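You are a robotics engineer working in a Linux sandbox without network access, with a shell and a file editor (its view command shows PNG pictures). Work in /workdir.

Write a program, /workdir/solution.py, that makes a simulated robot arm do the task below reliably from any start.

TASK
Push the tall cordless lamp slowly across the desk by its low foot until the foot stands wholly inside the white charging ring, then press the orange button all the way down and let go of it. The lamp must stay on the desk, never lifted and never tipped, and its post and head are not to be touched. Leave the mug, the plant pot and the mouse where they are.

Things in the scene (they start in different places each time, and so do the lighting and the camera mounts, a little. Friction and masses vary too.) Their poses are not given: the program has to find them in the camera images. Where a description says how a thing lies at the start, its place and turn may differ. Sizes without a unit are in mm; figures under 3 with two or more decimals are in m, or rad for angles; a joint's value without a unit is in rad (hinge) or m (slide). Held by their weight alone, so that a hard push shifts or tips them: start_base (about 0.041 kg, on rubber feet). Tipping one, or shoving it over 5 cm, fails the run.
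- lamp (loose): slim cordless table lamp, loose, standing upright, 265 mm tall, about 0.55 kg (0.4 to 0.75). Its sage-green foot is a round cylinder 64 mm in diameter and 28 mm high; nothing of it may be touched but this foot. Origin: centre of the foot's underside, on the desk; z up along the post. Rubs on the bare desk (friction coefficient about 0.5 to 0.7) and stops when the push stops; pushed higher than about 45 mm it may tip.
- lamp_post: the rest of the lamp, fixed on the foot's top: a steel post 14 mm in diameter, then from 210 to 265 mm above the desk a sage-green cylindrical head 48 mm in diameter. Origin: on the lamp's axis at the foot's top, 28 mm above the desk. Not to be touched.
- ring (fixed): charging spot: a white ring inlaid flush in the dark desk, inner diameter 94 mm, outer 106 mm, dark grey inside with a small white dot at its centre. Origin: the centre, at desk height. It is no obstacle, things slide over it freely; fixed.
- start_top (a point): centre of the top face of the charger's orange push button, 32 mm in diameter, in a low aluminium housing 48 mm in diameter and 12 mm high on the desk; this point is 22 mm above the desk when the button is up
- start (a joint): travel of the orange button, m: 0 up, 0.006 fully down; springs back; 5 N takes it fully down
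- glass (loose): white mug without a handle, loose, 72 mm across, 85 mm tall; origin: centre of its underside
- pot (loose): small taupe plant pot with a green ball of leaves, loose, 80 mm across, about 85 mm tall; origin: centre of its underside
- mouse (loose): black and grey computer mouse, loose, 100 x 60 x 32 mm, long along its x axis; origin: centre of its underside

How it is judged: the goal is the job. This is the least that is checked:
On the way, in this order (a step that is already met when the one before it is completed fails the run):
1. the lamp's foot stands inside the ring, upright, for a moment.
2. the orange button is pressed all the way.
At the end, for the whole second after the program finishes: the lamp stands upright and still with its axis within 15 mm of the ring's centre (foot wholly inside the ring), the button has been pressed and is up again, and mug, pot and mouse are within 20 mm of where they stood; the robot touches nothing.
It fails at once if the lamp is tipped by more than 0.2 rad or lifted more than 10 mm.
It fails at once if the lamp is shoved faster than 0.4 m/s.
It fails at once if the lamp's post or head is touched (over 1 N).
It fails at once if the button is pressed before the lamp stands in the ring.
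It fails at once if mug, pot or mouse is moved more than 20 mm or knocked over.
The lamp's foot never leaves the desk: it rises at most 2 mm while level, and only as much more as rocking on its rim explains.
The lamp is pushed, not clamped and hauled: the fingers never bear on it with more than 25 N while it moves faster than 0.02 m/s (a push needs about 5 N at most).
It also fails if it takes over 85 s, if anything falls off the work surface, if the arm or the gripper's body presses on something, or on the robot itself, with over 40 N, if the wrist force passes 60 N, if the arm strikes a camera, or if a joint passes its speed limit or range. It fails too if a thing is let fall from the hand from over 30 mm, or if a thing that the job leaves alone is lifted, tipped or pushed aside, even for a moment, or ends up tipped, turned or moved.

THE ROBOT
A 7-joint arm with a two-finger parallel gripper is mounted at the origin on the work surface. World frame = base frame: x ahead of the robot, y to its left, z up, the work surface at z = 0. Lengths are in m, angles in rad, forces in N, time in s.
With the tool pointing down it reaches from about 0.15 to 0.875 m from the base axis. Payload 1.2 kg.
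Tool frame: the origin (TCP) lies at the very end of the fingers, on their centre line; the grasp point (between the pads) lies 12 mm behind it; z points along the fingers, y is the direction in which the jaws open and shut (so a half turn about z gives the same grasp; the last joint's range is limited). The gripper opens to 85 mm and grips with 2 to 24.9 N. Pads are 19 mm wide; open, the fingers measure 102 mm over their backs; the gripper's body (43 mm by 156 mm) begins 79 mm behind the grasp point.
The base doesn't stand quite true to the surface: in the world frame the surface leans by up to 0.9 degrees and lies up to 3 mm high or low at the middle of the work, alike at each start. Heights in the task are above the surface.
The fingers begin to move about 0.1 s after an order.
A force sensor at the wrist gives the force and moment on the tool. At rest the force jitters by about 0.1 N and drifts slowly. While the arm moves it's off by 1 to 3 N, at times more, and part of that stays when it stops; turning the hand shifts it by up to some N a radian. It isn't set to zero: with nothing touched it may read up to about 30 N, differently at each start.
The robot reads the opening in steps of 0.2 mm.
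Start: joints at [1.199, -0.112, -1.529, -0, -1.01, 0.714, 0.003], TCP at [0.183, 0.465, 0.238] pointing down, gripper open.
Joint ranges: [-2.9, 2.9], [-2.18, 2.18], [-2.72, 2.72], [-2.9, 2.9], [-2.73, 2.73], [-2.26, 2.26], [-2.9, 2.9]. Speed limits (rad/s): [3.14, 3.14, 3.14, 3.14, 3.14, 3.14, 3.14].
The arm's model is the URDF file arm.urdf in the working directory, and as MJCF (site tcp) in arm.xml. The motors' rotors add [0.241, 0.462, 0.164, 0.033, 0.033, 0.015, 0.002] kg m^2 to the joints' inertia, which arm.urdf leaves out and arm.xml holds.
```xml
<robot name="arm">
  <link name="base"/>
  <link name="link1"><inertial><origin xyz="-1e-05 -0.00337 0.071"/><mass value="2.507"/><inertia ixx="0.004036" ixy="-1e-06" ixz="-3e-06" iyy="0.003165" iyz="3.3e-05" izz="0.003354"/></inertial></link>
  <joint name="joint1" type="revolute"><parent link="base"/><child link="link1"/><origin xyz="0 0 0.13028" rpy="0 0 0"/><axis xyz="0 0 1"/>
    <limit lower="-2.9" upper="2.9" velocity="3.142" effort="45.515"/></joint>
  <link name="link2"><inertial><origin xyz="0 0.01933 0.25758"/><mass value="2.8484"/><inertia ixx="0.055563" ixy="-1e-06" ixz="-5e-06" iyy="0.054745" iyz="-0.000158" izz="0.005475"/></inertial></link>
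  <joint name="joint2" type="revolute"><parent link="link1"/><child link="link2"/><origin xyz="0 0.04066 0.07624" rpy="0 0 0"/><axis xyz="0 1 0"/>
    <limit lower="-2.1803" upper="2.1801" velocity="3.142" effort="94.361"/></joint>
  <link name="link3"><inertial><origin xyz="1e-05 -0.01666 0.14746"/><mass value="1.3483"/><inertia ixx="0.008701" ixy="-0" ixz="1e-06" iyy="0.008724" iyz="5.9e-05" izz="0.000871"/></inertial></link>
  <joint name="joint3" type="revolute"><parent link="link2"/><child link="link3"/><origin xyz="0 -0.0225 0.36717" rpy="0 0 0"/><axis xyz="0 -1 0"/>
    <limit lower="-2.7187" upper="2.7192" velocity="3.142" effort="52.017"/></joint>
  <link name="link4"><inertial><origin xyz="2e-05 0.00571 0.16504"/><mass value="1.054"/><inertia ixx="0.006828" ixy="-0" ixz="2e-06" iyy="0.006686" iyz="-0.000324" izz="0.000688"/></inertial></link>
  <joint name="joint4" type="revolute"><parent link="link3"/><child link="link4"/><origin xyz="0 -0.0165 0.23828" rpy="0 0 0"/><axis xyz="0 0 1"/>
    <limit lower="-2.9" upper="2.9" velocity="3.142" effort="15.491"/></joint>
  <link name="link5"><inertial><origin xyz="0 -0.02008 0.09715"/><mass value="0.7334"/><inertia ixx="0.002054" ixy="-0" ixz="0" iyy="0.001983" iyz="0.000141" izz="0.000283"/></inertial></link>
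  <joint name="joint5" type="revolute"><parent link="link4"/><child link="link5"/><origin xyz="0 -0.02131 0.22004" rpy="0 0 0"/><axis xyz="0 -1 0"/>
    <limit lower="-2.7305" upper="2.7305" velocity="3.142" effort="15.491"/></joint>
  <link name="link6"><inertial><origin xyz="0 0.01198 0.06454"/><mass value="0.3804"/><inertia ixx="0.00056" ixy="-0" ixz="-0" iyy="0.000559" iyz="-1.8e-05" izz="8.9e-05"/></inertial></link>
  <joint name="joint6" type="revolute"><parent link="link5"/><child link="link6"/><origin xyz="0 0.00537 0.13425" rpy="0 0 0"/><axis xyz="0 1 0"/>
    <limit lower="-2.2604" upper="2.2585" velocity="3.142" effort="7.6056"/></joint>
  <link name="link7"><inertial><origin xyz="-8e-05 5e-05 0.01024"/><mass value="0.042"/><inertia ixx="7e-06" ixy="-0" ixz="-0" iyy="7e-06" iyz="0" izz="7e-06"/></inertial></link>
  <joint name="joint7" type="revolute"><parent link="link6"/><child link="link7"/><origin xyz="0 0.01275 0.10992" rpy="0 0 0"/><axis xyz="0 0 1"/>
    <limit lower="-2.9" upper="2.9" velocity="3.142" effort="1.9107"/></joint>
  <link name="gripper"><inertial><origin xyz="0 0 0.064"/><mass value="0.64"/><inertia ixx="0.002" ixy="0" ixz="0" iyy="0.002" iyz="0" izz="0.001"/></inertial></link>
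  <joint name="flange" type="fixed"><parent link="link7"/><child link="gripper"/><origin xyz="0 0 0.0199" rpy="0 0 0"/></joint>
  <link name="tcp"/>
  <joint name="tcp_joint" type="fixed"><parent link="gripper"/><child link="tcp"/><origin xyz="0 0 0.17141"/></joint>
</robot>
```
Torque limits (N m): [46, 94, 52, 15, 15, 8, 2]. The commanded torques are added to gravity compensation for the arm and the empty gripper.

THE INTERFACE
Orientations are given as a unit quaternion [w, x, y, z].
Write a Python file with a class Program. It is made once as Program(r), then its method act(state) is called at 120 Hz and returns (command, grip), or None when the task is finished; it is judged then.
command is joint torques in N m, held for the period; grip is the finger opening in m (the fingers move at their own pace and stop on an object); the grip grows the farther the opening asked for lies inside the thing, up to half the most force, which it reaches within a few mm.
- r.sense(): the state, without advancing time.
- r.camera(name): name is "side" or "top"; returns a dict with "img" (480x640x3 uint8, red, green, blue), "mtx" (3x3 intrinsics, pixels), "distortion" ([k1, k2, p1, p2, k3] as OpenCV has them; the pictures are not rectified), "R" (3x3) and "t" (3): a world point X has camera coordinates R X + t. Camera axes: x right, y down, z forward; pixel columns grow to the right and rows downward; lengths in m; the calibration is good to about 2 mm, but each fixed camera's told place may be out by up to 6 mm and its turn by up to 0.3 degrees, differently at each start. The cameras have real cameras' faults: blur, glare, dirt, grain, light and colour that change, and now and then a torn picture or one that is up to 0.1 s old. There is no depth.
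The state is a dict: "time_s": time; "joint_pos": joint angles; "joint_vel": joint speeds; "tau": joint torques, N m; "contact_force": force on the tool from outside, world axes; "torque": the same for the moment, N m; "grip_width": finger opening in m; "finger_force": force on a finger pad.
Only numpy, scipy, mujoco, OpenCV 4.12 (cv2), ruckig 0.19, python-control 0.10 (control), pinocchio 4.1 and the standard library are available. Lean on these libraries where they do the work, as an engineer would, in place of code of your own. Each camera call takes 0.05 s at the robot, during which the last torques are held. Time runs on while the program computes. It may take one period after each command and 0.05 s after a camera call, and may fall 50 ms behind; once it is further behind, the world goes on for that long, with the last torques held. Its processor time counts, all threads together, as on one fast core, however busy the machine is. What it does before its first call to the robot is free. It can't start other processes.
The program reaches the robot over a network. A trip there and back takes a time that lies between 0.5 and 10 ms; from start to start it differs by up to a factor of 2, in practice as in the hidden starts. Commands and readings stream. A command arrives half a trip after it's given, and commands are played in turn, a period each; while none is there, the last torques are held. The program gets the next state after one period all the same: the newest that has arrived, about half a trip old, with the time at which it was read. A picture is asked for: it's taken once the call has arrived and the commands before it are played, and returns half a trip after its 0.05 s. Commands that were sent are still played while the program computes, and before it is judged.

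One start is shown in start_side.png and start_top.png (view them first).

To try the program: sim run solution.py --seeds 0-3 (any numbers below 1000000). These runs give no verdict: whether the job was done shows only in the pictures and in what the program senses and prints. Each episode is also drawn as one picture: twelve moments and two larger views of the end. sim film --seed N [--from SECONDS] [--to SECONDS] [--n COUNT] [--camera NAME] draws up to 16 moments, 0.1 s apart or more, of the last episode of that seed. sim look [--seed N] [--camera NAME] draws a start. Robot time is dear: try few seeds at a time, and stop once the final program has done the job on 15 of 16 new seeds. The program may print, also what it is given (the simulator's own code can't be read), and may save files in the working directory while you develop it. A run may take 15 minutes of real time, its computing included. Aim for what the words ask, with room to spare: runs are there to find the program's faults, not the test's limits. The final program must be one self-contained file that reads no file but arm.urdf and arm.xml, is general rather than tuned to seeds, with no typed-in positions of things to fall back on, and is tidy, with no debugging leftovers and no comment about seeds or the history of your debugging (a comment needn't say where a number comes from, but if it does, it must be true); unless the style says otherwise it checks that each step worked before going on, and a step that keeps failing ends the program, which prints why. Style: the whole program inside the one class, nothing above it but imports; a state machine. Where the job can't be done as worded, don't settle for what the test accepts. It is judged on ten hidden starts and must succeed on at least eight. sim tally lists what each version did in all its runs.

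View /workdir/start_side.png

View /workdir/start_top.png

```bash
cd /workdir; ls -la; cat arm.xml; sim --help; nproc; python -V
```

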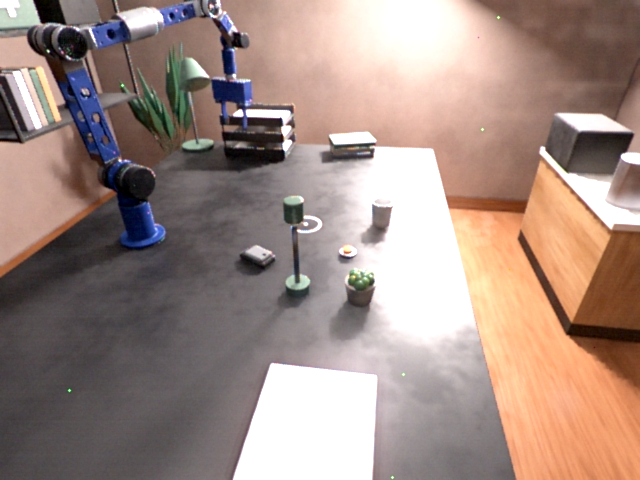

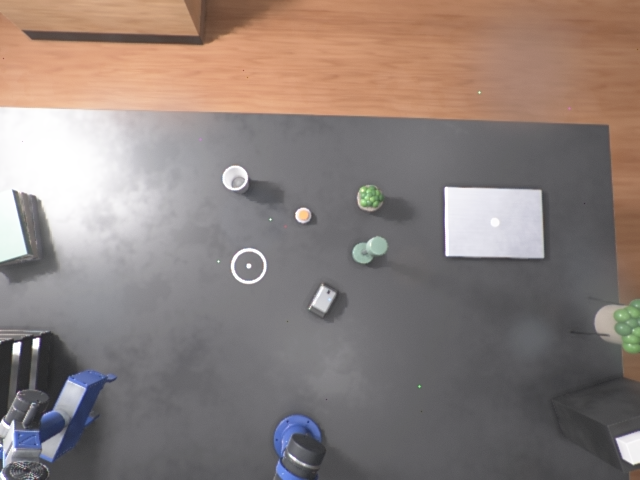

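```text
total 684
drwxr-xr-x  3 agent agent   4096 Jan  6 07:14 .
drwxr-xr-x 23 root  root    4096 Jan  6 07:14 ..
-rw-r--r--  1 agent agent   3453 Jan  1  1970 arm.urdf
-rw-r--r--  1 agent agent   2393 Jan  1  1970 arm.xml
drwxr-xr-x  2 agent agent   4096 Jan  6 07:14 pics
-rw-r--r--  1 agent agent 362273 Jan  1  1970 start_side.png
-rw-r--r--  1 agent agent 314441 Jan  1  1970 start_top.png
<mujoco model="arm">
  <compiler angle="radian" eulerseq="XYZ"/>
  <worldbody>
    <body name="link1" pos="0 0 0.13028" euler="0 0 0">
      <joint name="joint1" axis="0 0 1" range="-2.9 2.9" armature="0.241"/>
      <inertial pos="-1e-05 -0.00337 0.071" mass="2.507" fullinertia="0.004036 0.003165 0.003354 -1e-06 -3e-06 3.3e-05"/>
      <body name="link2" pos="0 0.04066 0.07624" euler="0 0 0">
        <joint name="joint2" axis="0 1 0" range="-2.1803 2.1801" armature="0.462"/>
        <inertial pos="0 0.01933 0.25758" mass="2.8484" fullinertia="0.055563 0.054745 0.005475 -1e-06 -5e-06 -0.000158"/>
        <body name="link3" pos="0 -0.0225 0.36717" euler="0 0 0">
          <joint name="joint3" axis="0 -1 0" range="-2.7187 2.7192" armature="0.164"/>
          <inertial pos="1e-05 -0.01666 0.14746" mass="1.3483" fullinertia="0.008701 0.008724 0.000871 -0 1e-06 5.9e-05"/>
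          <body name="link4" pos="0 -0.0165 0.23828" euler="0 0 0">
            <joint name="joint4" axis="0 0 1" range="-2.9 2.9" armature="0.0331"/>
            <inertial pos="2e-05 0.00571 0.16504" mass="1.054" fullinertia="0.006828 0.006686 0.000688 -0 2e-06 -0.000324"/>
            <body name="link5" pos="0 -0.02131 0.22004" euler="0 0 0">
              <joint name="joint5" axis="0 -1 0" range="-2.7305 2.7305" armature="0.033"/>
              <inertial pos="0 -0.02008 0.09715" mass="0.7334" fullinertia="0.002054 0.001983 0.000283 -0 0 0.000141"/>
              <body name="link6" pos="0 0.00537 0.13425" euler="0 0 0">
                <joint name="joint6" axis="0 1 0" range="-2.2604 2.2585" armature="0.0154"/>
                <inertial pos="0 0.01198 0.06454" mass="0.3804" fullinertia="0.00056 0.000559 8.9e-05 -0 -0 -1.8e-05"/>
                <body name="link7" pos="0 0.01275 0.10992" euler="0 0 0">
                  <joint name="joint7" axis="0 0 1" range="-2.9 2.9" armature="0.00176"/>
                  <inertial pos="-8e-05 5e-05 0.01024" mass="0.042" fullinertia="7e-06 7e-06 7e-06 -0 -0 0"/>
                  <body name="gripper" pos="0 0 0.0199" euler="0 0 0">
                    <inertial pos="0 0 0.064" mass="0.64" diaginertia="0.002 0.002 0.001"/>
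                    <site name="tcp" pos="0 0 0.17141"/>
                  </body>
                </body>
              </body>
            </body>
          </body>
        </body>
      </body>
    </body>
  </worldbody>
</mujoco>usage: sim [-h] {run,look,film,tally} ...

positional arguments:
  {run,look,film,tally}

options:
  -h, --help            show this help message and exit
4
Python 3.13.15
```

```bash
cd /workdir; sim run --help; sim look --help; sim film --help; sim tally; for s in 1 2; do sim look --seed $s; done; ls pics
```

```text
usage: sim run [-h] [--seeds SEEDS] [--film] program

positional arguments:
  program

options:
  -h, --help     show this help message and exit
  --seeds SEEDS
  --film
usage: sim look [-h] [--seed SEED] [--camera CAMERA]

options:
  -h, --help       show this help message and exit
  --seed SEED
  --camera CAMERA
usage: sim film [-h] [--seed SEED] [--from START] [--to STOP] [--n N]
                [--camera CAMERA]

options:
  -h, --help       show this help message and exit
  --seed SEED
  --from START
  --to STOP
  --n N
  --camera CAMERA
no runs yet
picture: /workdir/pics/look_1.png
picture: /workdir/pics/look_2.png
look_1.png
look_2.png
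```

View /workdir/pics/look_1.png

View /workdir/pics/look_2.png

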